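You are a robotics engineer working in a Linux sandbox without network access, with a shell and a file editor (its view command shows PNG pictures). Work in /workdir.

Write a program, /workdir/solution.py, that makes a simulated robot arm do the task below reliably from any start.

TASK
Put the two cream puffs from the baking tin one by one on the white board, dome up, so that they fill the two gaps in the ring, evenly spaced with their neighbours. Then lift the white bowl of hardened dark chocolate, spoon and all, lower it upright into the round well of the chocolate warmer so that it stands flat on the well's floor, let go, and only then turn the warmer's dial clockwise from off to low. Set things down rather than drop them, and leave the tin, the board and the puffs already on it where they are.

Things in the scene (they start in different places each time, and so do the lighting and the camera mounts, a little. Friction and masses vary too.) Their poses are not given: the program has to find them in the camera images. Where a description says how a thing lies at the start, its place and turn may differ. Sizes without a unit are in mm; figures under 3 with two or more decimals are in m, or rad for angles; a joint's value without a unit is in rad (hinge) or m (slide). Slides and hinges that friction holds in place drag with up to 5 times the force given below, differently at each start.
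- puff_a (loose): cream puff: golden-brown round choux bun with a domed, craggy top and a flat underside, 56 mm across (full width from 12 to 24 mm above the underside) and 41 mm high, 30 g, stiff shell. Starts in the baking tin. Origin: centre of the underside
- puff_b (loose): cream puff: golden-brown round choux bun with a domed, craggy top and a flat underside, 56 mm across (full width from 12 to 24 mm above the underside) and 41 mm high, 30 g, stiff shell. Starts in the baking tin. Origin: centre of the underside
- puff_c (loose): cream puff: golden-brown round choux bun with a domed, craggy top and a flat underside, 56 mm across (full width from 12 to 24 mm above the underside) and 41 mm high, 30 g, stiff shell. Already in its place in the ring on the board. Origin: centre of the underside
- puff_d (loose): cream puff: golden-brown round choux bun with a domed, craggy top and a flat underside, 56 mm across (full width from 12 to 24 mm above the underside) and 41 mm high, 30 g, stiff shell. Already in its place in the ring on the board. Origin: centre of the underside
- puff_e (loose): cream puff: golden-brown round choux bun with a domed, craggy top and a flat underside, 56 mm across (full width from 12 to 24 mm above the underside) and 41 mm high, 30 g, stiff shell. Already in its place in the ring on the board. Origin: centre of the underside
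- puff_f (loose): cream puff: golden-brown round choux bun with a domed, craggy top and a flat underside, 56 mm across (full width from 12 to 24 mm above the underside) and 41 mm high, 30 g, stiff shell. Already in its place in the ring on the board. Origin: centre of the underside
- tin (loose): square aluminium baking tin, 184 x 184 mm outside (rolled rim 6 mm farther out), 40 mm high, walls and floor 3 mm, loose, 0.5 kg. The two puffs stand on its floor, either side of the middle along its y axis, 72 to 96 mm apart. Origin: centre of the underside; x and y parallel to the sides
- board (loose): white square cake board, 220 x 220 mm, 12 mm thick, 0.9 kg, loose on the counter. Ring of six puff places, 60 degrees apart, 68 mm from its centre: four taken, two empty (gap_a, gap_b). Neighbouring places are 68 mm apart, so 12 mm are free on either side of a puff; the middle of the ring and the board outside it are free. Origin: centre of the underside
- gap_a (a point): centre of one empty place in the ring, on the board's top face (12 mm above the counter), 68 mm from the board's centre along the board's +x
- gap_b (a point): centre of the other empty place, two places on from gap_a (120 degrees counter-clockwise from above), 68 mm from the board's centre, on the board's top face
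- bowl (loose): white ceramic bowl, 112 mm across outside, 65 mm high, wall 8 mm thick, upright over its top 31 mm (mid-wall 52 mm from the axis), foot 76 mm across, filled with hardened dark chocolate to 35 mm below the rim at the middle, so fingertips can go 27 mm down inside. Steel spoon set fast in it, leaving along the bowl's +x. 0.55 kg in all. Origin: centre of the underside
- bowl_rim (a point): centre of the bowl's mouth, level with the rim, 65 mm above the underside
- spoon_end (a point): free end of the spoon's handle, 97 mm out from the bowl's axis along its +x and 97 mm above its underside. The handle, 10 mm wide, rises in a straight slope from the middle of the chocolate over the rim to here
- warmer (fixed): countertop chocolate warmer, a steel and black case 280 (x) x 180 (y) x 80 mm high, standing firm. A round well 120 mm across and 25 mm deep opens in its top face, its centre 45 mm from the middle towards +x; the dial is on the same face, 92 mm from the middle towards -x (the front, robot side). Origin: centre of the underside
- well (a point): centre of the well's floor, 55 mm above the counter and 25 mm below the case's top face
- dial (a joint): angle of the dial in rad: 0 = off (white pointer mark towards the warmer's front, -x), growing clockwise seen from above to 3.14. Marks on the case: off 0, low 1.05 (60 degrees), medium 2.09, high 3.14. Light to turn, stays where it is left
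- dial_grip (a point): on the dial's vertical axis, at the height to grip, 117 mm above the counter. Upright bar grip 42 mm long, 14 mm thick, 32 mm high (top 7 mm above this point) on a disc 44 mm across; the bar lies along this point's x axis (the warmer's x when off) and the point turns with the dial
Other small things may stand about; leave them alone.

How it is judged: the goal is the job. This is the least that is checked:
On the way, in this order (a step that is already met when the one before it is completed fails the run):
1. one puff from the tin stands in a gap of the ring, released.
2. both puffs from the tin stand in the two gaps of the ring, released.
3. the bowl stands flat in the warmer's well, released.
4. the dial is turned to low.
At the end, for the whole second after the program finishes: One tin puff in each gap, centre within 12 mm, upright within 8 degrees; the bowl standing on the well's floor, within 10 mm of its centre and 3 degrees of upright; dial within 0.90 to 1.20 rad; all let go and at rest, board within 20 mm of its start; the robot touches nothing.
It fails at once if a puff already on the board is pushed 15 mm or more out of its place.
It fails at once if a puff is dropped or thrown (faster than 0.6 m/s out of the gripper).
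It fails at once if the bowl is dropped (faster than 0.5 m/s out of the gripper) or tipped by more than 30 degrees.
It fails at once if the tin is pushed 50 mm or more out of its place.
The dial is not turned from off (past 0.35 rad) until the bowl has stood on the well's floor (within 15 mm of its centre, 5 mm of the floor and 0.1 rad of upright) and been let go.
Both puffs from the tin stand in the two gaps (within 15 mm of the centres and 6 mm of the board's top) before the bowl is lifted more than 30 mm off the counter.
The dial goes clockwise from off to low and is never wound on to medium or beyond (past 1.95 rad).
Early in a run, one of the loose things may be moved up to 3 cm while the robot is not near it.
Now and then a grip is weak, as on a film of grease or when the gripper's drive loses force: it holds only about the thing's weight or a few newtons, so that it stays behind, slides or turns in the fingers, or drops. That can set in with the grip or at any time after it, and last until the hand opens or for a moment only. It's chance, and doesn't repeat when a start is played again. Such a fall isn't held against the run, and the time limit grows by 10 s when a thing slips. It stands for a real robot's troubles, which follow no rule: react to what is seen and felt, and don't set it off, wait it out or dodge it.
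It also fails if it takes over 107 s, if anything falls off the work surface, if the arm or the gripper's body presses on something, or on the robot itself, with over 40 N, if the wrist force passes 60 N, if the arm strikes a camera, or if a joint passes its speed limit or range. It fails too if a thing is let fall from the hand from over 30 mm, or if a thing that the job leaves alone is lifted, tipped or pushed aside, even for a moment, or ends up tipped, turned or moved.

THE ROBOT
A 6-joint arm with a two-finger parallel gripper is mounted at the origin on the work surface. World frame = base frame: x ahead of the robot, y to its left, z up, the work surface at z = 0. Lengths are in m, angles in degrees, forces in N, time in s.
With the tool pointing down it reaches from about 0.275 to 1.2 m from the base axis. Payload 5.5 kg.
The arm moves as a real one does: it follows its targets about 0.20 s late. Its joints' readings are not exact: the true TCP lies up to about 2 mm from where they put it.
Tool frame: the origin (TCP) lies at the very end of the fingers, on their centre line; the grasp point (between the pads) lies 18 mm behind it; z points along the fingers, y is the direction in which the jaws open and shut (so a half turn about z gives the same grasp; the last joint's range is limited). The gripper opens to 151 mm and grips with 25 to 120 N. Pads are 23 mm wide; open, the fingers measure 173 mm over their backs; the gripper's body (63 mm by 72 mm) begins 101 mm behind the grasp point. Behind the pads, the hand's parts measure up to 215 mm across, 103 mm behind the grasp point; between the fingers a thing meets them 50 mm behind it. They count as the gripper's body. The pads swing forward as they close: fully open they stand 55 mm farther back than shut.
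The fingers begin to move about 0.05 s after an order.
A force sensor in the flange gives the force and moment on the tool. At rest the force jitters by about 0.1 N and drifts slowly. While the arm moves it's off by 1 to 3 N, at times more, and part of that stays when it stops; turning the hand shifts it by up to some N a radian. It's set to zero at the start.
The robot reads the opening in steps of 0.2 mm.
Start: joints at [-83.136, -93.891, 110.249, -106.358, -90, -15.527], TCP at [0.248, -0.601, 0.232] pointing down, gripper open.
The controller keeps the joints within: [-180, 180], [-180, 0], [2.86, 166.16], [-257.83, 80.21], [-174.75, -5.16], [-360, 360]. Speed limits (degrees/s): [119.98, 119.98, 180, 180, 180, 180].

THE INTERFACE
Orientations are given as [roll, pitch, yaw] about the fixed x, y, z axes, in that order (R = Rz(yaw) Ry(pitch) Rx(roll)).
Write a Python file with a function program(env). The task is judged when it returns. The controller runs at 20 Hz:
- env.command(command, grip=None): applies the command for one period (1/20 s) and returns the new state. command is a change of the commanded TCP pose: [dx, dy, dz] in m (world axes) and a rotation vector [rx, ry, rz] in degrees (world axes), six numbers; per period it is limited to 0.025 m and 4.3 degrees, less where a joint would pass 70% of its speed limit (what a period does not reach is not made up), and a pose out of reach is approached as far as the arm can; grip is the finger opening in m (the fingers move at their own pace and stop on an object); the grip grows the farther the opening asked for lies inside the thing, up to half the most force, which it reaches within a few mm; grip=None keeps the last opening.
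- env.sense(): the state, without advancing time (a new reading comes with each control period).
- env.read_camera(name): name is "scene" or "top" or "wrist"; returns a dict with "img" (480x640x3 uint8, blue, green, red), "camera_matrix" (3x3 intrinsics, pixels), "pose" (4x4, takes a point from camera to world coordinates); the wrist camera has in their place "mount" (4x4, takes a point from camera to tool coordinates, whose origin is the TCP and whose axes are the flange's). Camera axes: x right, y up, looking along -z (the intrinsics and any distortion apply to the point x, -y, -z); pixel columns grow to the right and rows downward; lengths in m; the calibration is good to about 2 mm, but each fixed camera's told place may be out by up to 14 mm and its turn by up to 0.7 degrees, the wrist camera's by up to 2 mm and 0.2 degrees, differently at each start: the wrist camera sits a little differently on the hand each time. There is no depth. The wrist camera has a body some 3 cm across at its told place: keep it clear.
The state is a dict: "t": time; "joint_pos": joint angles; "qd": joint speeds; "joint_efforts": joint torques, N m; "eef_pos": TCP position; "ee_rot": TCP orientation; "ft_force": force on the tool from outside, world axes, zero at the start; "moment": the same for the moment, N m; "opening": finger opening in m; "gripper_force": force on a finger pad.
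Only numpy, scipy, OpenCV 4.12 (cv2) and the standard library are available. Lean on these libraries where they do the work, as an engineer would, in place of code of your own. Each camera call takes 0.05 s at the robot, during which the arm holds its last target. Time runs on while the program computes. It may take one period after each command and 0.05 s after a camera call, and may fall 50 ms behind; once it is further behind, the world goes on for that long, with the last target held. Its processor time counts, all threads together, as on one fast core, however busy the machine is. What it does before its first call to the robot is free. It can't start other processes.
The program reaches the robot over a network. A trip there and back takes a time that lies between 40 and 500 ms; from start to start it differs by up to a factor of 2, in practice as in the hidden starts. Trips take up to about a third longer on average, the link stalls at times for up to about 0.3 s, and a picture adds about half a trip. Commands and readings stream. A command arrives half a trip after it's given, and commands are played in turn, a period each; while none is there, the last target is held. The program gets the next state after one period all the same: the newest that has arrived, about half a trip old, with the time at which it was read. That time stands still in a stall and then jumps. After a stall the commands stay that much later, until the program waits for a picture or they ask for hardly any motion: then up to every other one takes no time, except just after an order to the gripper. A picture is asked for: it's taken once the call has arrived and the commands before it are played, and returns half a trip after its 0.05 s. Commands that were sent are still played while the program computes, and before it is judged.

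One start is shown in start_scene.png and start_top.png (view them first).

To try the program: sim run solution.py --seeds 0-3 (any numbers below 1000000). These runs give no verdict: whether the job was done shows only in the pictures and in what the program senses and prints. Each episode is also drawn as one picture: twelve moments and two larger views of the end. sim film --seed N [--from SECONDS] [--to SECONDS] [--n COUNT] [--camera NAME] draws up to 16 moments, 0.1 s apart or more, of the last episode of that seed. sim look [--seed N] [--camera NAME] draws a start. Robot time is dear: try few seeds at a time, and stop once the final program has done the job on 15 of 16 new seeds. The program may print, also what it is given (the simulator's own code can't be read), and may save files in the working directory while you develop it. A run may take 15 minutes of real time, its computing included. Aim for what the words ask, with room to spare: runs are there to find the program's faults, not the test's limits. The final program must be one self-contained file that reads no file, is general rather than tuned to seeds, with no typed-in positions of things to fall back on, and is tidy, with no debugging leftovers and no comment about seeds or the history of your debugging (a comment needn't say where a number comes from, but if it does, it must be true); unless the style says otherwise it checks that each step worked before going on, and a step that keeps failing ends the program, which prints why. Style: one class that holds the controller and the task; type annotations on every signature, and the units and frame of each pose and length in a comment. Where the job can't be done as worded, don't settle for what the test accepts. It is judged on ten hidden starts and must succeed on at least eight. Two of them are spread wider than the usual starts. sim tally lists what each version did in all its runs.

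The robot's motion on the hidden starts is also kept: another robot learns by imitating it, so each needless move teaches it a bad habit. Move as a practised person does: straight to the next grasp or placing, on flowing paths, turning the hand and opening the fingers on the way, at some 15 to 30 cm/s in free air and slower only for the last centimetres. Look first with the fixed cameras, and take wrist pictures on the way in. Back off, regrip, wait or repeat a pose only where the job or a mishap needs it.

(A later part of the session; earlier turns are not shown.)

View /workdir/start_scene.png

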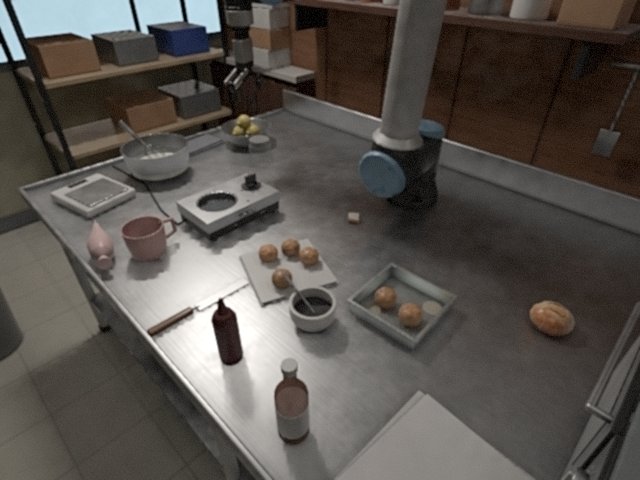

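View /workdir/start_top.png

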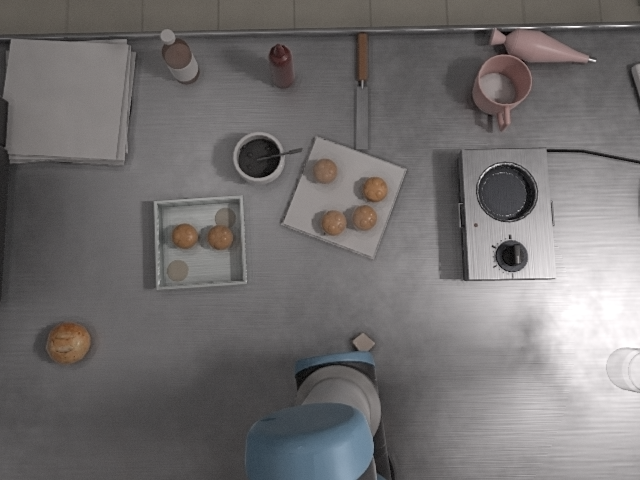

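```bash
cd /workdir; python3 - <<'E'
s=open('solution.py').read()
a=s.index("    ideal, seen = best\n")
s=s[:a]+'''    (ideal, seen), as_complex = best, np.array([1, 1j])
    yaw = float(np.angle(np.vdot((ideal - ideal.mean(axis=0)) @ as_complex, seen @ as_complex), deg=True))
    return seen.mean(axis=0) - turned(ideal.mean(axis=0), yaw), yaw


class PuffsAndChocolate:
    """The arm's controller and the task."""

    def __init__(self, env: Any) -> None:
        self.env = env
        self.state: dict = env.sense()
        self.target: Array = self.measured_pose()  # the pose last commanded
        self.held_at: Array = self.target[:2]  # world xy where a thing was last felt in the fingers
        self.camera_shift = 0.0  # m along the tool's y axis: correction to the wrist camera's mount
        self.places: dict[str, Array] = {}  # world xy of tin, board, bowl, well and dial
        self.overview: dict[str, Array] = {}  # the same as the top camera first saw them
        self.errors: dict[str, Array] = {}  # first wrist sighting minus `overview`
        self.tin_yaw = self.board_yaw = self.spoon_yaw = 0.0  # world, degrees
        self.loose: list[Array] = []  # world xy of the puffs still to be placed, the next one first
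        self.empty: list[int] = list(GAPS)  # ring places still to be filled

    # Controller

    def measured_pose(self) -> Array:
        """The pose in the newest state."""
        return np.array([*self.state["eef_pos"], self.state["ee_rot"][2]])

    def step(self, pose: Array, grip: Optional[float] = None) -> None:
        """Command `pose`, and the opening `grip` (m) if given, for one period."""
        dx, dy, dz, turn = pose - self.target
        self.state = self.env.command([dx, dy, dz, 0.0, 0.0, turn], grip)
        self.target = pose

    def hold(self, periods: int, grip: Optional[float] = None,
             until: Optional[Callable[[], bool]] = None) -> bool:
        """Stand still for `periods`; returns True as soon as `until` holds."""
        for count in range(periods):
            self.step(self.target, grip if count == 0 else None)
            if until is not None and until():
                return True
        return False

    def move(self, poses: Sequence[Sequence[float]], grip: Optional[float] = None,
             slow: tuple[float, float] = (0.0, SPEED), stop: Optional[Callable[[], bool]] = None) -> bool:
        """Flow through `poses`; brakes and returns False if `stop` holds on the way.

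        The opening `grip` (m) is set once the hand has left its starting place. `slow` is the length
        (m) and speed (m/s) of the last stretch.
        """
        path = plan_path(np.vstack([self.target, poses]), *slow)
        left = np.flatnonzero(distance(path[:, :2], self.target[:2]) > 0.01)
        grip_index = min(left[0] + SETTLE, len(path) - 1) if len(left) else len(path) - 1
        for index, pose in enumerate(path):
            self.step(pose, grip if index == grip_index else None)
            if stop is not None and stop():
                braking = np.cumsum(np.linspace(1, 0, int(distance(pose[:3], path[index - 1, :3]) / 0.003) + 2)[1:-1])
                for ahead in braking[:5]:
                    self.step(np.array([np.interp(index + ahead, range(len(path)), c) for c in path.T]))
                return False
        return True

    def travel(self, pose: Sequence[float], grip: Optional[float] = None,
               stop: Optional[Callable[[], bool]] = None) -> bool:
        """Rise to the height of `pose` and go across to it, keeping well within reach of the arm."""
        start, end = self.target, np.array(pose)
        top = np.array([*start[:2], max(start[2], end[2]), start[3]])
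        u = np.linspace(0, 1, 9)[:, None]
        across = (1 - u) * top + u * end
        radii = distance(across[:, :2], np.zeros(2))
        if radii.min() > min(radii[0], radii[-1], 0.36) - 0.01:
            return self.move([top, end], grip, stop=stop)
        outward = across[radii.argmin(), :2] / radii.min()
        across[:, :2] += 4 * u * (1 - u) * (0.36 - radii.min()) * outward
        return self.move(across, grip, stop=stop)

    def arrived(self) -> bool:
        """Whether the arm has caught up with its target."""
        return bool(distance(self.state["eef_pos"], self.target[:3]) < 0.0004)

    def grip_lost(self) -> bool:
        """Whether the fingers no longer press on anything."""
        if self.state["gripper_force"] > 0.5:
            self.held_at = self.state["eef_pos"][:2]
            return False
        return True

    def close_on(self, width: float, squeeze: float) -> bool:
        """Grip a thing `width` m wide, asking for `squeeze` m less; tells whether it is felt."""
        self.hold(2)
        self.hold(30, width - squeeze, lambda: self.state["gripper_force"] > 5.0)
        return not self.grip_lost() and abs(self.state["opening"] - width) < 0.006

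    def descend(self, pose: Sequence[float], above: float) -> bool:
        """Go over `pose` at the height `above` (m) and down to it; False if something is in the way."""
        rest = self.state["ft_force"]
        return self.move([[*pose[:2], above, pose[3]], pose], slow=(0.008, 0.06),
                         stop=lambda: distance(self.state["ft_force"], rest) > 15.0)

    def set_down(self, pose: Array, above: float, doubt: float) -> Optional[float]:
        """Lower the held thing until it is felt to stand, which is expected within `doubt` m of `pose`.

        Returns how far (m) above `pose` it touched, or None if it was lost or never touched.
        """
        rest = self.state["ft_force"][2]
        touch: list[float] = []

        def done() -> bool:
            if self.state["ft_force"][2] - rest > 4.0 and not touch:
                touch.append(self.state["eef_pos"][2] - pose[2])
            return bool(touch) or self.grip_lost()

        end = pose - [0, 0, 0.0007, 0]
        self.move([[*pose[:2], above, pose[3]], end], slow=(doubt + 0.002, 0.02), stop=done)
        for _ in range(6):
            if not done():
                self.hold(25, until=lambda: done() or self.arrived())
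            if done():
                break
            self.move([self.target - [0, 0, 0.0015, 0]], slow=(0.002, 0.02))
        return touch[0] if touch else None

    def let_go(self, opening: float) -> None:
        """Open the fingers to `opening` m and give them time to part from the thing."""
        self.hold(3, opening)

    # Seeing

    def look(self, name: str = "wrist") -> View:
        """A view from the named camera, with the arm at rest if it is the wrist camera."""
        if name == "wrist":
            self.hold(SETTLE)
        for _ in range(3):
            picture = self.env.read_camera(name)
            self.state = self.env.sense()
            if name != "wrist" or distance(self.state["eef_pos"], self.target[:3]) < 0.003:
                break
        else:
            self.target[:3] = self.state["eef_pos"]
        if name == "wrist":
            tool = np.eye(4)  # tool to world
            tool[:3, :3] = Rotation.from_euler("xyz", self.state["ee_rot"], degrees=True).as_matrix()
            tool[:3, 3] = self.state["eef_pos"] + self.camera_shift * tool[:3, 1]
            camera = tool @ picture["mount"]
        else:
            camera = picture["pose"]
        return picture["img"], picture["camera_matrix"] @ np.diag([1, -1, -1]) @ np.linalg.inv(camera)[:3]

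    def look_from_top(self) -> tuple[View, Array, Array]:
        """The top camera's view, and the world centre and half extent (xy, m) of what it covers."""
        view = self.look("top")
        corners = np.array([[[0, 0], [1, 0], [0, 1], [1, 1]]], float) * view[0].shape[1::-1]
        xy = cv2.perspectiveTransform(corners, np.linalg.inv(plane_to_pixels(view, 0.0)))[0]
        low, high = np.maximum(xy.min(axis=0), [0.15, -np.inf]), xy.max(axis=0)
        return view, (low + high) / 2, (high - low) / 2

    def survey(self) -> bool:
        """Find everything roughly with the top camera."""
        view, centre, reach = self.look_from_top()
        puffs = find_puffs(view, BOARD_TOP, centre, reach, 0.002, 0.6)
        ring = fit_ring(puffs)
        if ring is None:
            return False
        others = puffs[distance(puffs, ring[0]) > BOARD_HALF]
        pairs = [pair for pair in itertools.combinations(others, 2) if 0.05 < distance(*pair) < 0.14]
        field, golden = brightness(view), goldenness(view)
        bowls = [xy for xy, score in find_circles(view, field, BOWL_EDGES, BOWL_HEIGHT, centre, reach, 0.002, 3)
                 if score > 0.6 and sample(view, golden, xy[None], BOWL_HEIGHT)[0] < 0.5]
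        (well, well_score), = find_circles(view, field, WELL_OUTLINE, WARMER_TOP, centre, reach, 0.002)
        dials = [xy for xy, _ in find_circles(view, field, DIAL_EDGES, WARMER_TOP, well, 0.15, 0.002, 3)
                 if abs(distance(xy, well) - WELL_TO_DIAL) < 0.015]
        if not (pairs and bowls and dials) or well_score < 0.55:
            return False
        self.loose = sorted(pairs[0], key=lambda xy: distance(xy, ring[0]))
        tin, self.tin_yaw = find_tin(view, np.mean(self.loose, axis=0), np.arange(0, 90, 5))
        self.board_yaw, self.spoon_yaw = ring[1], find_spoon(view, bowls[0], 0.0)
        self.overview = {"tin": tin, "board": ring[0], "bowl": bowls[0], "well": well, "dial": dials[0]}
        self.places = dict(self.overview)
        return True

    def sighted(self, name: str, xy: Array) -> None:
        """Record a wrist sighting (world xy, m) and correct the things seen only from the top."""
        self.places[name] = xy
        self.errors.setdefault(name, xy - self.overview[name])
        for other in self.overview.keys() - self.errors.keys():
            self.places[other] = self.overview[other] + self.top_error()

    def top_error(self) -> Array:
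        """What to add (world xy, m) to a place seen by the top camera; a moved thing is outvoted."""
        return np.median(list(self.errors.values()) or [np.zeros(2)], axis=0)

    def sight_board(self, puffs: Array) -> bool:
        """Update the board's place from puffs (world xy, m) in a wrist view, if they suffice."""
        ring = fit_ring(puffs, (self.places["board"], self.board_yaw))
        if ring is not None:
            self.sighted("board", ring[0])
            self.board_yaw = ring[1]
        return ring is not None

    def sight_bowl(self, view: View, floor: float, reach: float, least: float) -> bool:
        """Update the bowl's place if the share `least` of its rim shows within `reach` m of it."""
        (xy, score), = find_circles(view, brightness(view), BOWL_EDGES, floor + BOWL_HEIGHT,
                                    self.places["bowl"], reach)
        if score > least:
            self.sighted("bowl", xy)
        return score > least

    # Planning

    def ring(self) -> Array:
        """World xy (m) of the six places in the ring."""
        return ring_places(self.places["board"], self.board_yaw)

    def placed(self) -> Array:
        """World xy (m) of the puffs that stand in the ring."""
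        return np.delete(self.ring(), self.empty, axis=0)

    def warmer_yaw(self) -> float:
        """World direction of the warmer's +x axis."""
        return bearing(self.places["well"] - self.places["dial"])

    def floor_at(self, xy: Array) -> float:
        """Height (m) of the surface at world `xy` (m)."""
        if distance(xy, self.places["well"]) < 0.03:
            return WELL_FLOOR
        for centre, yaw, half, height in (
                (self.places["tin"], self.tin_yaw, TIN_INSIDE, TIN_FLOOR),
                (self.places["board"], self.board_yaw, BOARD_HALF, BOARD_TOP),
                (self.warmer_centre(), self.warmer_yaw(), np.array(WARMER_HALF), WARMER_TOP)):
            if np.all(np.abs(turned(xy - centre, -yaw)) < half):
                return height
        return 0.0

    def warmer_centre(self) -> Array:
        """World xy (m) of the middle of the warmer's case."""
        return self.places["well"] - WELL_OFFSET * heading(self.warmer_yaw())

    def obstacles(self, puffs: Sequence[Array], with_bowl: bool) -> Array:
        """Upright cylinders that the fingers must miss: rows of world x, y, top height, radius (m)."""
        out = np.linspace(0.02, SPOON_REACH, 12)
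        bowl, floor = self.places["bowl"], self.floor_at(self.places["bowl"])
        groups = [
            (self.places["tin"] + turned(rectangle(0.0935, 0.0935), self.tin_yaw), TIN_HEIGHT, 0.005),
            (self.places["board"] + turned(rectangle(0.104, 0.104), self.board_yaw), BOARD_TOP, 0.006),
            (self.warmer_centre() + turned(rectangle(*np.subtract(WARMER_HALF, 0.01)), self.warmer_yaw()),
             WARMER_TOP, 0.01),
            (self.places["dial"][None], BAR_TOP, 0.022),
            (bowl + out[:, None] * heading(self.spoon_yaw),
             floor + SPOON_ROOT + (SPOON_END - SPOON_ROOT) * out / SPOON_REACH, 0.015),
            (self.placed(), BOARD_TOP + PUFF_HEIGHT, PUFF_RADIUS)]
        groups += [(xy[None], self.floor_at(xy) + PUFF_HEIGHT, PUFF_RADIUS) for xy in puffs]
        if with_bowl:
            groups.append((bowl[None], floor + BOWL_HEIGHT, BOWL_RADIUS))
        return np.vstack([np.column_stack(np.broadcast_arrays(*xy.T, top, radius)) for xy, top, radius in groups])

    def choose_yaw(self, xy: Array, tip: float, openings: tuple[float, float], obstacles: Array,
                   prefer: Optional[float] = None, weight: float = 0.0) -> tuple[float, float]:
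        """The yaw, and its cost, that best trades room for the fingers against turning the hand.

        The fingertips are to stand at world `xy` and height `tip` (m) at the first of `openings` (m),
        having come down at the second. Being off the jaw direction `prefer` costs `weight` per degree.
        """
        points = np.array([(x * half, side * (opening / 2 + out),
                            tip + up + pad_setback(opening) - pad_setback(openings[0]))
                           for opening in openings for out, up, half in FINGER_OUTLINE
                           for x in (-1, 0, 1) for side in (-1, 1)])  # x, y along the hand; world z
        near = obstacles[(distance(obstacles[:, :2], xy) - obstacles[:, 3] < openings[1] / 2 + 0.06)
                         & (obstacles[:, 2] > tip - 0.004)]
        yaws = self.target[3] + np.arange(-90.0, 90.0, 3.0)
        room = np.full(len(yaws), ROOM)
        for index, yaw in enumerate(yaws if len(near) else ()):
            beside = cdist(xy + turned(points[:, :2], yaw), near[:, :2]) - near[:, 3]
            room[index] = min(ROOM, np.maximum(beside, 2 * (points[:, 2:] - near[:, 2])).min())
        yaws += 180.0 * (yaws < YAW_RANGE[0]) - 180.0 * (yaws > YAW_RANGE[1])
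        cost = np.abs(yaws - self.target[3]) + 2000 * (ROOM - room) * (1 + (ROOM - room) / 0.003)
        if prefer is not None:
            cost += weight * np.abs(wrap(yaws - prefer, 180.0))
        return float(yaws[cost.argmin()]), float(cost.min())

    def next_gap(self, yaw: float) -> int:
        """The empty ring place whose radial jaw direction needs the least turn from `yaw`."""
        return min(self.empty, key=lambda gap: abs(wrap(self.board_yaw + 60 * gap + 90 - yaw, 180.0)))

    def puff_grasp(self) -> Array:
        """The pose for gripping the next loose puff."""
        xy = self.loose[0]
        tip = self.floor_at(xy) + PUFF_TIP
        onward = self.board_yaw + 60 * self.next_gap(self.target[3]) + 90
        yaw, _ = self.choose_yaw(xy, tip, (2 * PUFF_RADIUS, PUFF_OPEN), self.obstacles(self.loose[1:], True),
                                 onward, 0.8)
        return np.array([*xy, tip - pad_setback(2 * PUFF_RADIUS), yaw])

    def gap_pose(self, gap: int) -> Array:
        """The pose at which a gripped puff stands in the ring place `gap`."""
        xy, tip = self.ring()[gap], BOARD_TOP + PUFF_TIP
        yaw, _ = self.choose_yaw(xy, tip, (2 * PUFF_RADIUS, PUFF_CLEAR), self.obstacles(self.loose[1:], True))
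        return np.array([*xy, tip - pad_setback(2 * PUFF_RADIUS), yaw])

    def bowl_grasp(self) -> Array:
        """The pose for gripping the bowl from outside, with the jaws about square to the spoon."""
        xy = self.places["bowl"]
        tip = self.floor_at(xy) + BOWL_TIP
        yaw, _ = self.choose_yaw(xy, tip, (2 * BOWL_RADIUS, BOWL_OPEN), self.obstacles([], False),
                                 self.spoon_yaw, 1.3)
        return np.array([*xy, tip - pad_setback(2 * BOWL_RADIUS), yaw])

    # Puffs

    def sight_puff(self, view: View) -> bool:
        """Update the next loose puff, and what stands round it, from a wrist view."""
        floor = self.floor_at(self.loose[0])
        if floor == TIN_FLOOR or not self.errors:
            tin, self.tin_yaw = find_tin(view, self.places["tin"], self.tin_yaw + np.arange(-12, 13, 3))
            self.loose = [xy + (tin - self.places["tin"]) * (not self.errors or self.floor_at(xy) == TIN_FLOOR)
                          for xy in self.loose]
            self.sighted("tin", tin)
        self.sight_bowl(view, 0.0, 0.045, 0.35)
        puffs = find_puffs(view, floor, self.loose[0], 0.18)
        if floor == BOARD_TOP:
            self.sight_board(puffs)
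        free = [xy for xy in puffs if distance(self.placed(), xy).min() > 0.025]
        if len(self.loose) > 1 and free:
            free.sort(key=lambda xy: distance(xy, self.loose[1]))
            if distance(free[0], self.loose[1]) < min(0.04, distance(free[0], self.loose[0])):
                self.loose[1] = free.pop(0)
        if not free:
            return False
        self.loose[0] = min(free, key=lambda xy: distance(xy, self.loose[0]))
        if self.floor_at(self.loose[0]) != floor:
            again = find_puffs(view, self.floor_at(self.loose[0]), self.loose[0], 0.03)
            self.loose[0] = again[0] if len(again) else self.loose[0]
        return True

    def search_puffs(self) -> None:
        """Move out of the top camera's way and find the loose puffs with it."""
        self.travel([*self.places["well"], SEARCH_HEIGHT, self.target[3]], PUFF_OPEN)
        self.hold(SETTLE)
        view, centre, reach = self.look_from_top()
        puffs = find_puffs(view, BOARD_TOP, centre, reach, 0.002, 0.6) + self.top_error()
        free = [xy for xy in puffs if distance(self.placed(), xy).min() > 0.025]
        if len(free) < len(self.loose):
            raise RuntimeError("a puff is nowhere to be seen")
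        self.loose = sorted(free, key=lambda xy: distance(xy, self.places["board"]))[:len(self.loose)]

    def move_puff(self) -> bool:
        """Bring the next loose puff to a gap; False if something went wrong on the way."""
        grasp = self.puff_grasp()
        self.travel([*grasp[:2], max(PUFF_TRAVEL, grasp[2] + 0.1), grasp[3]], PUFF_OPEN)
        if not self.sight_puff(self.look()):
            self.search_puffs()
            return False
        gap = min(self.empty, key=lambda place: distance(self.ring()[place], self.loose[0]))
        if distance(self.ring()[gap], self.loose[0]) > PUFF_TOLERANCE:
            if distance(self.loose[0], self.target[:2]) > 0.065:
                return self.move_puff()
            grasp = self.puff_grasp()
            if not (self.descend(grasp, grasp[2] + 0.07) and self.close_on(2 * PUFF_RADIUS, PUFF_SQUEEZE)):
                self.let_go(PUFF_OPEN)
                return False
            gap = self.next_gap(grasp[3])
            if not self.place_puff(gap):
                self.loose[0] = self.held_at
                return False
        self.empty.remove(gap)
        self.loose.pop(0)
        return True

    def place_puff(self, gap: int) -> bool:
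        """Carry the gripped puff to the ring place `gap`; True if it was felt to stand there squarely."""
        pose = self.gap_pose(gap)
        for back, height in ((0.0, PUFF_TRAVEL), (0.05, SEARCH_HEIGHT)):
            if not self.travel([*(pose[:2] - back * heading(pose[3])), height, pose[3]], stop=self.grip_lost):
                return False
            view = self.look()
            if self.grip_lost():
                return False
            if self.sight_board(find_puffs(view, BOARD_TOP, self.places["board"], 0.14)):
                break
        else:
            raise RuntimeError("the ring of puffs cannot be found from above the board")
        tcp = self.state["eef_pos"]
        held = find_puffs(view, tcp[2] + pad_setback(2 * PUFF_RADIUS) - PUFF_TIP, tcp[:2], 0.02)
        shifted = len(held) == 0 or distance(held[0], tcp[:2]) > 0.005
        pose = self.gap_pose(gap)
        touch = self.set_down(pose, pose[2] + 0.07, 0.016 if shifted else 0.003)
        self.let_go(PUFF_CLEAR)
        return touch is not None and abs(touch) < 0.003 and not shifted

    # Bowl

    def move_bowl(self) -> bool:
        """Bring the bowl into the well; False if something went wrong on the way."""
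        grasp = self.bowl_grasp()
        self.travel([*grasp[:2], grasp[2] + BOWL_LIFT, grasp[3]], BOWL_OPEN)
        view = self.look()
        floor = self.floor_at(self.places["bowl"])
        if not self.sight_bowl(view, floor, 0.1, 0.5):
            self.search_bowl()
            return False
        if self.floor_at(self.places["bowl"]) != floor or distance(self.places["bowl"], grasp[:2]) > 0.06:
            return False
        self.spoon_yaw = find_spoon(view, self.places["bowl"], floor)
        grasp = self.bowl_grasp()
        if not (self.descend(grasp, grasp[2] + 0.075) and self.close_on(2 * BOWL_RADIUS, BOWL_SQUEEZE)):
            self.let_go(BOWL_OPEN)
            return False
        spoon_in_hand = self.spoon_yaw - grasp[3]
        seated = self.seat_bowl(spoon_in_hand)
        self.let_go(BOWL_OPEN)
        self.places["bowl"], self.spoon_yaw = self.held_at, self.target[3] + spoon_in_hand
        return seated

    def search_bowl(self) -> None:
        """Move out of the top camera's way and find the bowl with it."""
        aside = max(("tin", "well"), key=lambda name: distance(self.places[name], self.places["bowl"]))
        self.travel([*self.places[aside], SEARCH_HEIGHT, self.target[3]])
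        self.hold(SETTLE)
        view = self.look("top")
        (xy, score), = find_circles(view, brightness(view), BOWL_EDGES, BOWL_HEIGHT, self.places["bowl"], 0.2, 0.002)
        if score < 0.5:
            raise RuntimeError("the bowl is nowhere to be seen standing upright")
        self.places["bowl"], self.spoon_yaw = xy + self.top_error(), find_spoon(view, xy, 0.0)

    def seat_bowl(self, spoon_in_hand: float) -> bool:
        """Carry the gripped bowl, its spoon `spoon_in_hand` degrees from the hand's yaw, into the well."""
        # The camera leads the way so as to see the well past the bowl; the spoon avoids the dial.
        yaws = self.warmer_yaw() - 90 + np.arange(-30, 31, 3)
        yaws = yaws[np.abs(wrap(yaws + spoon_in_hand - self.warmer_yaw())) < 125]
        yaw = float(min(yaws, key=lambda option: abs(option - self.target[3]), default=self.warmer_yaw() - 90))
        hang = BOWL_TIP - pad_setback(2 * BOWL_RADIUS)  # m from the TCP down to the bowl's underside
        height = max(BOWL_LIFT + hang, self.target[2] + 0.045)
        for back in (0.05, 0.085):
            if not self.travel([*(self.places["well"] - back * heading(yaw)), height, yaw], stop=self.grip_lost):
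                return False
            view = self.look()
            if self.grip_lost():
                return False
            field = brightness(view)
            (well, score), = find_circles(view, field, WELL_EDGES, WARMER_TOP, self.places["well"], 0.035)
            if score > 0.2:
                break
        else:
            raise RuntimeError("the well cannot be found from above the warmer")
        self.sighted("well", well)
        tcp = self.state["eef_pos"]
        sags = np.arange(-0.004, 0.025, 0.002)  # m that the bowl may have slid down in the fingers
        fits = [find_circles(view, field, BOWL_EDGES, tcp[2] - hang + BOWL_HEIGHT - sag, tcp[:2], 0.015)[0]
                for sag in sags]
        best = int(np.argmax([score for _, score in fits]))
        sag = sags[best] if sags[best] > 0.003 else 0.0
        offset = fits[int(np.argmin(np.abs(sags - sag)))][0] - tcp[:2]
        self.camera_shift -= float(offset @ heading(yaw - 90))  # the jaws centre the bowl
        pose = np.array([*(well - offset), WELL_FLOOR + hang + sag, yaw])
        touch = self.set_down(pose, height - 0.008, 0.008 if sag else 0.004)
        return touch is not None and touch < 0.012

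    # Dial

    def dial_grasp(self, angle: float) -> Array:
        """The pose for gripping the dial's bar when it is `angle` degrees clockwise from off."""
        along = self.warmer_yaw() - angle
        return np.array([*self.places["dial"], DIAL_TIP, self.target[3] + wrap(along - self.target[3], 180.0)])

    def read_dial(self, view: View) -> float:
        """Update the dial's place from a wrist view; returns its setting, clockwise from off."""
        (xy, score), = find_circles(view, brightness(view), DIAL_EDGES, WARMER_TOP, self.places["dial"], 0.02)
        if score < 0.4:
            raise RuntimeError("the dial cannot be found from above it")
        self.sighted("dial", xy)
        return float(wrap(self.warmer_yaw() + 180 - find_pointer(view, xy)))

    def check_bowl(self) -> Optional[View]:
        """Look on the way to the dial; returns the view if the bowl stands in the well."""
        along = self.warmer_yaw()
        self.travel([*(self.places["dial"] + 0.025 * heading(along)), DIAL_LOOK, along], DIAL_OPEN)
        view = self.look()
        seen = self.sight_bowl(view, WELL_FLOOR, 0.03, 0.25)
        return view if seen and distance(self.places["bowl"], self.places["well"]) < BOWL_TOLERANCE else None

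    def turn_dial(self, view: View) -> None:
        """Turn the dial, which `view` shows, to low."""
        angle = self.read_dial(view)
        for _ in range(TRIES):
            grasp = self.dial_grasp(angle)
            if self.descend(grasp, BAR_TOP + 0.02) and self.close_on(BAR_WIDTH, BAR_SQUEEZE):
                self.move([grasp - [0, 0, 0, DIAL_LOW - angle]], slow=(0.01, 0.08))
                self.hold(SETTLE + 1)
            self.let_go(DIAL_OPEN)
            self.move([[*self.target[:2], DIAL_LOOK - 0.015, self.target[3]]])
            angle = self.read_dial(self.look())
            if abs(angle - DIAL_LOW) < DIAL_TOLERANCE:
                return
        raise RuntimeError(f"the dial stays at {angle:.0f} degrees")

    # Task

    def run(self) -> None:
        """Do the whole job; raises RuntimeError if a step keeps failing."""
        if not any(self.survey() for _ in range(TRIES)):
            raise RuntimeError("the top camera does not show the puffs, the bowl and the warmer")
        while self.empty:
            if not any(self.move_puff() for _ in range(TRIES)):
                raise RuntimeError("a puff could not be brought into its gap")
        for _ in range(TRIES):
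            if self.move_bowl() or distance(self.places["bowl"], self.places["well"]) < 0.02:
                view = self.check_bowl()
                if view is not None:
                    self.turn_dial(view)
                    return
        raise RuntimeError("the bowl could not be stood in the well")


def program(env: Any) -> None:
    """Entry point."""
    cv2.setNumThreads(1)
    try:
        PuffsAndChocolate(env).run()
        print("Done: the ring is complete, the bowl is in the warmer and the dial is on low.")
    except RuntimeError as reason:
        print(f"Stopped: {reason}.")
'''
s=s.replace("from scipy.spatial.transform","from scipy.spatial.distance import cdist\nfrom scipy.spatial.transform")
s=s.replace("WARMER_TOP, WELL_FLOOR, WELL_TO_DIAL = 0.080, 0.055, 0.137\n","WARMER_TOP, WARMER_HALF = 0.080, (0.140, 0.090)\nWELL_FLOOR, WELL_OFFSET, WELL_TO_DIAL = 0.055, 0.045, 0.137  # WELL_OFFSET: from the case's middle\n")
s=s.replace("DIAL_TIP is above the counter\n","""DIAL_TIP is above the counter
PUFF_SQUEEZE, BOWL_SQUEEZE, BAR_SQUEEZE = 0.002, 0.003, 0.0015  # opening asked for, inside the thing
ROOM = 0.016  # clearance beside the fingers that counts as ample
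PUFF_TOLERANCE, BOWL_TOLERANCE, DIAL_TOLERANCE = 0.005, 0.008, 5.0  # m, m, degrees
""")
s=s.replace("PUFF_TRAVEL, BOWL_TRAVEL, DIAL_LOOK = 0.125, 0.125, 0.175  # TCP heights in m","PUFF_TRAVEL, DIAL_LOOK, SEARCH_HEIGHT = 0.120, 0.175, 0.200  # TCP heights in m\nBOWL_LIFT = 0.110  # m, height of the carried bowl's underside")
open('solution.py','w').write(s)
E
cat > shim.py <<'E'

import pickle as _pk, time as _tm, functools as _ft
_real_program = program
def program(env):
    np.set_printoptions(precision=4,suppress=True,linewidth=200)
    name=f"data/r_{_tm.time_ns()}.pkl"; f=open(name,"wb"); print("LOG",name)
    def put(x): _pk.dump(x,f); f.flush()
    class Env:
        def command(s,c,grip=None):
            st=env.command(c,grip); put(("c",list(c),grip,st)); return st
        def sense(s): return env.sense()
        def read_camera(s,n):
            p=env.read_camera(n); put(("p",n,p,env.sense())); return p
    def short(x):
        if isinstance(x,np.ndarray): return "img" if x.size>40 else str(x.round(4).tolist())
        if isinstance(x,(tuple,list)): return "("+",".join(short(y) for y in x)+")"
        if isinstance(x,(float,np.floating)): return f"{x:.4f}"
        return "fn" if callable(x) else str(x)
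    def wrapf(fn,nm,meth):
        def g(*a,**k):
            r=fn(*a,**k); s=env.sense()
            put(("e",f"{s['t']:.2f} {nm} {short(a[1:]) if meth else short(a[2:5]) if nm=='find_circles' else ''} -> {short(r)} open={s['opening']:.4f} gf={s['gripper_force']:.1f}")); return r
        return g
    for n in "survey close_on descend set_down sight_board sight_bowl sight_puff move_puff place_puff move_bowl seat_bowl read_dial check_bowl choose_yaw sighted search_puffs search_bowl travel".split():
        if hasattr(PuffsAndChocolate,n): setattr(PuffsAndChocolate,n,wrapf(getattr(PuffsAndChocolate,n),n,True))
    G=globals()
    for n in "find_puffs find_tin find_spoon find_circles".split(): G[n]=wrapf(G[n],n,False)
    _real_program(Env())
    for i in range(15): env.command([0]*6)
    for n in("top",): put(("p",n,env.read_camera(n),env.sense()))
E
cat > dev.sh <<'E'
cat solution.py $2 shim.py > dev.py; sim run dev.py --seeds $1 | tee last.txt
python3 - <<'P'
import re,os
t=open('last.txt').read()
for s,l in re.findall(r'seed (\d+): .*?LOG (\S+)',t,re.S): os.replace(l,f'data/s{s}.pkl')
P
E
cat > lg.py <<'E'
import pickle,sys,numpy as np,cv2
def load(s):
    L=[];f=open(f'data/s{s}.pkl','rb')
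    while True:
        try:L.append(pickle.load(f))
        except EOFError:return L
if __name__=='__main__':
    L=load(sys.argv[1]);mode=sys.argv[2]
    np.set_printoptions(precision=4,suppress=True,linewidth=200)
    if mode in'eE':
        for x in L:
            if x[0]=='e' and (mode=='E' or 'find_circles' not in x[1]):print(x[1][:260])
    if mode=='c':
        a,b=map(float,sys.argv[3:5]);z=.232
        for x in L:
            if x[0]=='c':
                s=x[3];z+=x[1][2]
                if a<=s['t']<=b:print(f"{s['t']:.2f} zc={z:.4f}",x[2],s['eef_pos'],round(s['ee_rot'][2],1),s['ft_force'].round(1),s['moment'].round(2),f"{s['opening']:.4f} {s['gripper_force']:.1f}")
    if mode=='p':
        I=[cv2.putText(x[2]['img'].copy(),f"{x[3]['t']:.1f}",(5,25),0,.8,(0,255,0),2) for x in L if x[0]=='p']
        while len(I)%4:I.append(I[0]*0)
        cv2.imwrite('m.png',cv2.resize(np.vstack([np.hstack(I[k:k+4]) for k in range(0,len(I),4)]),None,fx=.75,fy=.75,interpolation=cv2.INTER_AREA))
E
bash dev.sh 21; python3 lg.py 21 E; python3 lg.py 21 p
```

View /workdir/m.png

```text
seed 21: ran (46.64 s, 0.26 s of it while the program computed)
  peaks (forces smoothed over 0.04 s; joint_speed as a share of its limit): {'wrist_N': 39.74, 'joint_speed': 0.45}
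  printed:
    LOG data/r_1799222009264620619.pkl
    Done: the ring is complete, the bowl is in the warmer and the dial is on low.
seed 21 drawn, picture: /workdir/pics/film_5_21.png
1 run
0.33 find_circles (((0.0280,-1.0000)),0.0310,[0.6453, 0.0106]) -> (([0.5994, -0.0198],0.9771),([0.594, 0.0482],0.9757),([0.5326, 0.0781],0.9739),([0.4804, -0.0292],0.9644),([0.5254, 0.3479],0.9588),([0.5054, 0.2738],0.9501),([0.3183, 0.6262],0.4435),([0.2824, 
0.33 find_puffs  -> [[0.5994, -0.0198], [0.594, 0.0482], [0.5326, 0.0781], [0.4804, -0.0292], [0.5254, 0.3479], [0.5054, 0.2738]] open=0.1509 gf=0.0
0.40 find_circles (((0.0480,1.0000)),0.0650,[0.6453, 0.0106]) -> (([0.6999, 0.1998],0.9441),([0.8979, -0.3475],0.4502),([0.6405, 0.178],0.4254)) open=0.1509 gf=0.0
0.40 find_circles (((0.0630,1.0000)),0.0800,[0.6453, 0.0106]) -> (([0.6123, -0.308],0.9215)) open=0.1509 gf=0.0
0.45 find_circles (((0.0340,1.0000)),0.0800,[0.6123, -0.308]) -> (([0.4745, -0.3023],0.9374),([0.7611, -0.2979],0.4355),([0.64, -0.334],0.3724)) open=0.1509 gf=0.0
0.45 find_tin  -> ([0.5154, 0.3048],85.0000) open=0.1509 gf=0.0
0.45 find_spoon  -> 175.5000 open=0.1509 gf=0.0
0.45 survey () -> True open=0.1509 gf=0.0
0.45 choose_yaw ([0.5054, 0.2738],0.0120,(0.0560,0.0740),img,244.2929,0.8000) -> (-67.6089,38.4786) open=0.1509 gf=0.0
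3.88 travel ((0.5054,0.2738,0.1200,-67.6089),0.0740) -> True open=0.0741 gf=0.0
4.59 find_tin  -> ([0.5004, 0.2958],88.0000) open=0.0741 gf=0.0
4.59 sighted (tin,[0.5004, 0.2958]) -> None open=0.0741 gf=0.0
4.59 find_circles (((0.0480,1.0000)),0.0650,[0.6849, 0.1908]) -> (([0.6429, 0.1609],0.0564)) open=0.0741 gf=0.0
4.59 sight_bowl ((img,[[-526.9255, -91.1265, -302.7474, 406.8316], [-217.4178, 529.1482, -35.1105, 33.1019], [-0.1364, 0.3301, -0.934, 0.3335]]),0.0000,0.0450,0.3500) -> False open=0.0741 gf=0.0
4.64 find_circles (((0.0280,-1.0000)),0.0220,[0.4904, 0.2648]) -> (([0.4908, 0.2648],0.9741),([0.5101, 0.3397],0.9128),([0.5074, 0.372],0.1227),([0.5296, 0.3121],0.0840),([0.5417, 0.3438],0.0759),([0.5068, 0.2371],0.0576),([0.4088, 0.3999],0.0563),([0.3657, 0.
4.64 find_puffs  -> [[0.4908, 0.2648], [0.5101, 0.3397]] open=0.0741 gf=0.0
4.64 sight_puff ((img,[[-526.9255, -91.1265, -302.7474, 406.8316], [-217.4178, 529.1482, -35.1105, 33.1019], [-0.1364, 0.3301, -0.934, 0.3335]])) -> True open=0.0741 gf=0.0
4.64 choose_yaw ([0.4908, 0.2648],0.0120,(0.0560,0.0740),img,244.2929,0.8000) -> (-67.6089,38.4786) open=0.0741 gf=0.0
5.46 descend ([0.4908, 0.2648, 0.0069, -67.6089],0.0769) -> True open=0.0741 gf=0.0
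6.03 close_on (0.0560,0.0020) -> True open=0.0550 gf=20.9
6.03 choose_yaw ([0.4613, 0.0302],0.0210,(0.0560,0.0670),img) -> (-115.6089,48.0000) open=0.0550 gf=20.9
7.77 travel ((0.4613,0.0302,0.1200,-115.6089)) -> True open=0.0547 gf=25.0
8.42 find_circles (((0.0280,-1.0000)),0.0310,[0.5225, 0.0007]) -> (([0.4668, -0.0424],0.9453),([0.5853, -0.033],0.8481),([0.5775, 0.0336],0.5883),([0.4724, 0.0536],0.4646),([0.4635, 0.0853],0.3455),([0.4988, 0.0736],0.3176),([0.5453, 0.0231],0.1995),([0.5153, 
8.42 find_puffs  -> [[0.4668, -0.0424], [0.5853, -0.033], [0.5775, 0.0336], [0.4724, 0.0536]] open=0.0547 gf=25.0
8.42 sighted (board,[0.5227, -0.0043]) -> None open=0.0547 gf=25.0
8.42 sight_board ([[0.4668, -0.0424], [0.5853, -0.033], [0.5775, 0.0336], [0.4724, 0.0536]]) -> True open=0.0547 gf=25.0
8.42 find_circles (((0.0280,-1.0000)),0.1350,[0.4614, 0.0311]) -> (([0.459, 0.0294],0.8632),([0.4429, 0.0126],0.0000),([0.4429, 0.0126],0.0000),([0.4429, 0.0126],0.0000),([0.4429, 0.0126],0.0000),([0.4429, 0.0126],0.0000),([0.4429, 0.0126],0.0000),([0.4429, 0.
8.42 find_puffs  -> [[0.459, 0.0294]] open=0.0547 gf=25.0
8.42 choose_yaw ([0.4612, 0.0247],0.0210,(0.0560,0.0670),img) -> (-115.6089,0.0000) open=0.0547 gf=25.0
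9.83 set_down ([0.4612, 0.0247, 0.0159, -115.6089],0.0859,0.0030) -> 0.0011 open=0.0547 gf=26.6
9.83 place_puff (0) -> True open=0.0547 gf=26.6
9.83 move_puff () -> True open=0.0547 gf=26.6
9.83 choose_yaw ([0.5101, 0.3397],0.0120,(0.0560,0.0740),img,364.7490,0.8000) -> (-112.6089,53.1137) open=0.0547 gf=26.6
11.82 travel ((0.5101,0.3397,0.1200,-112.6089),0.0740) -> True open=0.0741 gf=0.0
12.53 find_tin  -> ([0.5004, 0.2838],88.0000) open=0.0741 gf=0.0
12.53 sighted (tin,[0.5004, 0.2838]) -> None open=0.0741 gf=0.0
12.53 find_circles (((0.0480,1.0000)),0.0650,[0.6849, 0.1883]) -> (([0.6408, 0.1773],0.1827)) open=0.0741 gf=0.0
12.53 sight_bowl ((img,[[-436.9766, 308.2083, -302.7699, 234.1564], [220.5055, 527.8678, -35.128, -223.5692], [0.137, 0.3299, -0.934, 0.173]]),0.0000,0.0450,0.3500) -> False open=0.0741 gf=0.0
12.53 find_circles (((0.0280,-1.0000)),0.0220,[0.5101, 0.3277]) -> (([0.5102, 0.341],0.9765),([0.5221, 0.3115],0.0803),([0.5123, 0.3731],0.0641),([0.5393, 0.3535],0.0420),([0.4809, 0.3277],0.0411),([0.4812, 0.3604],0.0145),([0.6329, 0.4118],0.0001),([0.663, 0.
12.53 find_puffs  -> [[0.5102, 0.341]] open=0.0741 gf=0.0
12.53 sight_puff ((img,[[-436.9766, 308.2083, -302.7699, 234.1564], [220.5055, 527.8678, -35.128, -223.5692], [0.137, 0.3299, -0.934, 0.173]])) -> True open=0.0741 gf=0.0
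12.53 choose_yaw ([0.5102, 0.341],0.0120,(0.0560,0.0740),img,364.7490,0.8000) -> (-97.6089,80.3449) open=0.0741 gf=0.0
13.45 descend ([0.5102, 0.341, 0.0069, -97.6089],0.0769) -> True open=0.0741 gf=0.0
14.05 close_on (0.0560,0.0020) -> True open=0.0547 gf=24.8
14.05 choose_yaw ([0.5283, -0.0721],0.0210,(0.0560,0.0670),img) -> (-175.6089,78.0000) open=0.0547 gf=24.8
16.52 travel ((0.5283,-0.0721,0.1200,-175.6089)) -> True open=0.0547 gf=25.3
17.14 find_circles (((0.0280,-1.0000)),0.0310,[0.5227, -0.0043]) -> (([0.4607, 0.0217],0.9669),([0.4683, -0.0397],0.9560),([0.5194, 0.0685],0.8321),([0.5504, -0.0634],0.4415),([0.5886, -0.0369],0.3906),([0.5771, 0.0375],0.3888),([0.5863, -0.0693],0.3320),([0.5
17.14 find_puffs  -> [[0.4607, 0.0217], [0.4683, -0.0397], [0.5194, 0.0685]] open=0.0547 gf=25.3
17.14 sighted (board,[0.5246, -0.0001]) -> None open=0.0547 gf=25.3
17.14 sight_board ([[0.4607, 0.0217], [0.4683, -0.0397], [0.5194, 0.0685]]) -> True open=0.0547 gf=25.3
17.14 find_circles (((0.0280,-1.0000)),0.1350,[0.5283, -0.0713]) -> (([0.5235, -0.0692],0.8372),([0.5468, -0.0907],0.0971),([0.5098, -0.0898],0.0000),([0.5098, -0.0898],0.0000),([0.5098, -0.0898],0.0000),([0.5098, -0.0898],0.0000),([0.5098, -0.0898],0.0000),([
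17.14 find_puffs  -> [[0.5235, -0.0692]] open=0.0547 gf=25.3
17.14 choose_yaw ([0.5303, -0.0679],0.0210,(0.0560,0.0670),img) -> (-175.6089,0.0000) open=0.0547 gf=25.3
19.15 set_down ([0.5303, -0.0679, 0.0159, -175.6089],0.0859,0.0160) -> 0.0009 open=0.0547 gf=26.4
19.32 place_puff (2) -> False open=0.0547 gf=27.0
19.32 move_puff () -> False open=0.0547 gf=27.0
19.32 choose_yaw ([0.5302, -0.0679],0.0210,(0.0560,0.0740),img,364.7301,0.8000) -> (-175.6089,0.2712) open=0.0547 gf=27.0
20.06 travel ((0.5302,-0.0679,0.1200,-175.6089),0.0740) -> True open=0.0669 gf=0.0
20.69 find_circles (((0.0480,1.0000)),0.0650,[0.6849, 0.1883]) -> (([0.6979, 0.1672],0.1755)) open=0.0741 gf=0.0
20.69 sight_bowl ((img,[[76.2766, 529.2365, -302.8219, 111.0921], [570.4467, 43.1866, -35.0223, -231.8588], [0.3563, 0.0275, -0.934, 0.1671]]),0.0000,0.0450,0.3500) -> False open=0.0741 gf=0.0
20.69 find_circles (((0.0280,-1.0000)),0.0310,[0.5302, -0.0679]) -> (([0.4599, 0.0241],0.9713),([0.5271, -0.066],0.9687),([0.4682, -0.0377],0.9616),([0.5874, -0.0273],0.8336),([0.5186, 0.0716],0.8168),([0.5762, 0.0399],0.4475),([0.5824, 0.0076],0.1530),([0.548
20.69 find_puffs  -> [[0.4599, 0.0241], [0.5271, -0.066], [0.4682, -0.0377], [0.5874, -0.0273], [0.5186, 0.0716]] open=0.0741 gf=0.0
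20.69 sighted (board,[0.5248, 0.0022]) -> None open=0.0741 gf=0.0
20.69 sight_board ([[0.4599, 0.0241], [0.5271, -0.066], [0.4682, -0.0377], [0.5874, -0.0273], [0.5186, 0.0716]]) -> True open=0.0741 gf=0.0
20.69 sight_puff ((img,[[76.2766, 529.2365, -302.8219, 111.0921], [570.4467, 43.1866, -35.0223, -231.8588], [0.3563, 0.0275, -0.934, 0.1671]])) -> True open=0.0741 gf=0.0
20.69 move_puff () -> True open=0.0741 gf=0.0
20.69 choose_yaw ([0.6849, 0.1883],0.0380,(0.1120,0.1340),img,175.5000,1.3000) -> (-184.6089,9.1415) open=0.0741 gf=0.0
22.05 travel ((0.6849,0.1883,0.1251,-184.6089),0.1340) -> True open=0.1341 gf=0.0
22.74 find_circles (((0.0480,1.0000)),0.0650,[0.6849, 0.1883]) -> (([0.7006, 0.1667],0.9558)) open=0.1341 gf=0.0
22.74 sighted (bowl,[0.7006, 0.1667]) -> None open=0.1341 gf=0.0
22.74 sight_bowl ((img,[[157.8566, 510.8969, -302.7807, -86.7055], [570.1919, -46.3404, -35.1404, -313.7474], [0.3561, -0.0283, -0.934, 0.121]]),0.0000,0.1000,0.5000) -> True open=0.1341 gf=0.0
22.74 find_spoon  -> 177.0000 open=0.1341 gf=0.0
22.74 choose_yaw ([0.7006, 0.1667],0.0380,(0.1120,0.1340),img,177.0000,1.3000) -> (-184.6089,2.0915) open=0.1341 gf=0.0
23.58 descend ([0.7006, 0.1667, 0.0151, -184.6089],0.0901) -> True open=0.1341 gf=0.0
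24.17 close_on (0.1120,0.0030) -> True open=0.1097 gf=19.9
26.65 travel ((0.6242,-0.2798,0.1251,-122.3749)) -> True open=0.1095 gf=34.9
27.29 find_circles (((0.0605,0.3500),(0.0630,-0.3000),(0.0650,0.6000)),0.0800,[0.5975, -0.3221]) -> (([0.5994, -0.3261],0.4649)) open=0.1095 gf=34.9
27.29 sighted (well,[0.5994, -0.3261]) -> None open=0.1095 gf=34.9
27.29 find_circles (((0.0480,1.0000)),0.1784,[0.6239, -0.279]) -> (([0.6211, -0.2808],0.4425)) open=0.1095 gf=34.9
27.29 find_circles (((0.0480,1.0000)),0.1764,[0.6239, -0.279]) -> (([0.6214, -0.2801],0.5030)) open=0.1095 gf=34.9
27.29 find_circles (((0.0480,1.0000)),0.1744,[0.6239, -0.279]) -> (([0.6217, -0.2796],0.5184)) open=0.1095 gf=34.9
27.29 find_circles (((0.0480,1.0000)),0.1724,[0.6239, -0.279]) -> (([0.622, -0.2792],0.5303)) open=0.1095 gf=34.9
27.29 find_circles (((0.0480,1.0000)),0.1704,[0.6239, -0.279]) -> (([0.6226, -0.2789],0.4917)) open=0.1095 gf=34.9
27.29 find_circles (((0.0480,1.0000)),0.1684,[0.6239, -0.279]) -> (([0.6117, -0.293],0.4538)) open=0.1095 gf=34.9
27.29 find_circles (((0.0480,1.0000)),0.1664,[0.6239, -0.279]) -> (([0.612, -0.2922],0.4436)) open=0.1095 gf=34.9
27.29 find_circles (((0.0480,1.0000)),0.1644,[0.6239, -0.279]) -> (([0.6224, -0.2784],0.4270)) open=0.1095 gf=34.9
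27.29 find_circles (((0.0480,1.0000)),0.1624,[0.6239, -0.279]) -> (([0.6222, -0.2777],0.4548)) open=0.1095 gf=34.9
27.29 find_circles (((0.0480,1.0000)),0.1604,[0.6239, -0.279]) -> (([0.6224, -0.2772],0.4919)) open=0.1095 gf=34.9
27.29 find_circles (((0.0480,1.0000)),0.1584,[0.6239, -0.279]) -> (([0.6228, -0.277],0.5080)) open=0.1095 gf=34.9
27.29 find_circles (((0.0480,1.0000)),0.1564,[0.6239, -0.279]) -> (([0.6231, -0.2765],0.5076)) open=0.1095 gf=34.9
27.35 find_circles (((0.0480,1.0000)),0.1544,[0.6239, -0.279]) -> (([0.6232, -0.2764],0.5137)) open=0.1095 gf=34.9
27.35 find_circles (((0.0480,1.0000)),0.1524,[0.6239, -0.279]) -> (([0.6231, -0.2763],0.5283)) open=0.1095 gf=34.9
27.35 find_circles (((0.0480,1.0000)),0.1504,[0.6239, -0.279]) -> (([0.6231, -0.2761],0.5475)) open=0.1095 gf=34.9
36.84 set_down ([0.6002, -0.3291, 0.0941, -122.3749],0.1171,0.0080) -> None open=0.1095 gf=34.9
36.84 seat_bowl (361.6089) -> False open=0.1095 gf=34.9
37.00 move_bowl () -> False open=0.1095 gf=34.9
39.25 travel ((0.4856,-0.3198,0.1750,-3.1975),0.0520) -> True open=0.0520 gf=0.0
39.82 find_circles (((0.0480,1.0000)),0.1200,[0.5998, -0.3288]) -> (([0.5951, -0.3215],0.4766)) open=0.0520 gf=0.0
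39.82 sighted (bowl,[0.5951, -0.3215]) -> None open=0.0520 gf=0.0
39.82 sight_bowl ((img,[[-149.1655, -513.5022, -302.7799, 41.8446], [-570.8974, 36.6513, -35.1263, 358.8232], [-0.3565, 0.0222, -0.934, 0.5864]]),0.0550,0.0300,0.2500) -> True open=0.0520 gf=0.0
39.82 check_bowl () -> (img,[[-149.1655, -513.5022, -302.7799, 41.8446], [-570.8974, 36.6513, -35.1263, 358.8232], [-0.3565, 0.0222, -0.934, 0.5864]]) open=0.0520 gf=0.0
39.82 find_circles (((0.0340,1.0000)),0.0800,[0.4606, -0.3184]) -> (([0.4628, -0.314],0.7288)) open=0.0520 gf=0.0
39.82 sighted (dial,[0.4628, -0.314]) -> None open=0.0520 gf=0.0
39.82 read_dial ((img,[[-149.1655, -513.5022, -302.7799, 41.8446], [-570.8974, 36.6513, -35.1263, 358.8232], [-0.3565, 0.0222, -0.934, 0.5864]])) -> 0.9348 open=0.0520 gf=0.0
40.60 descend ([0.4628, -0.314, 0.102, -6.0],0.1440) -> True open=0.0520 gf=0.0
41.23 close_on (0.0140,0.0015) -> True open=0.0166 gf=9.2
44.04 find_circles (((0.0340,1.0000)),0.0800,[0.4628, -0.314]) -> (([0.4634, -0.3118],0.7392)) open=0.0520 gf=0.0
44.04 sighted (dial,[0.4634, -0.3118]) -> None open=0.0520 gf=0.0
44.04 read_dial ((img,[[-522.3121, -114.4148, -302.8364, 334.7122], [-240.6174, 519.0002, -35.2572, 343.5681], [-0.1507, 0.3236, -0.9341, 0.5629]])) -> 59.9824 open=0.0520 gf=0.0
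```

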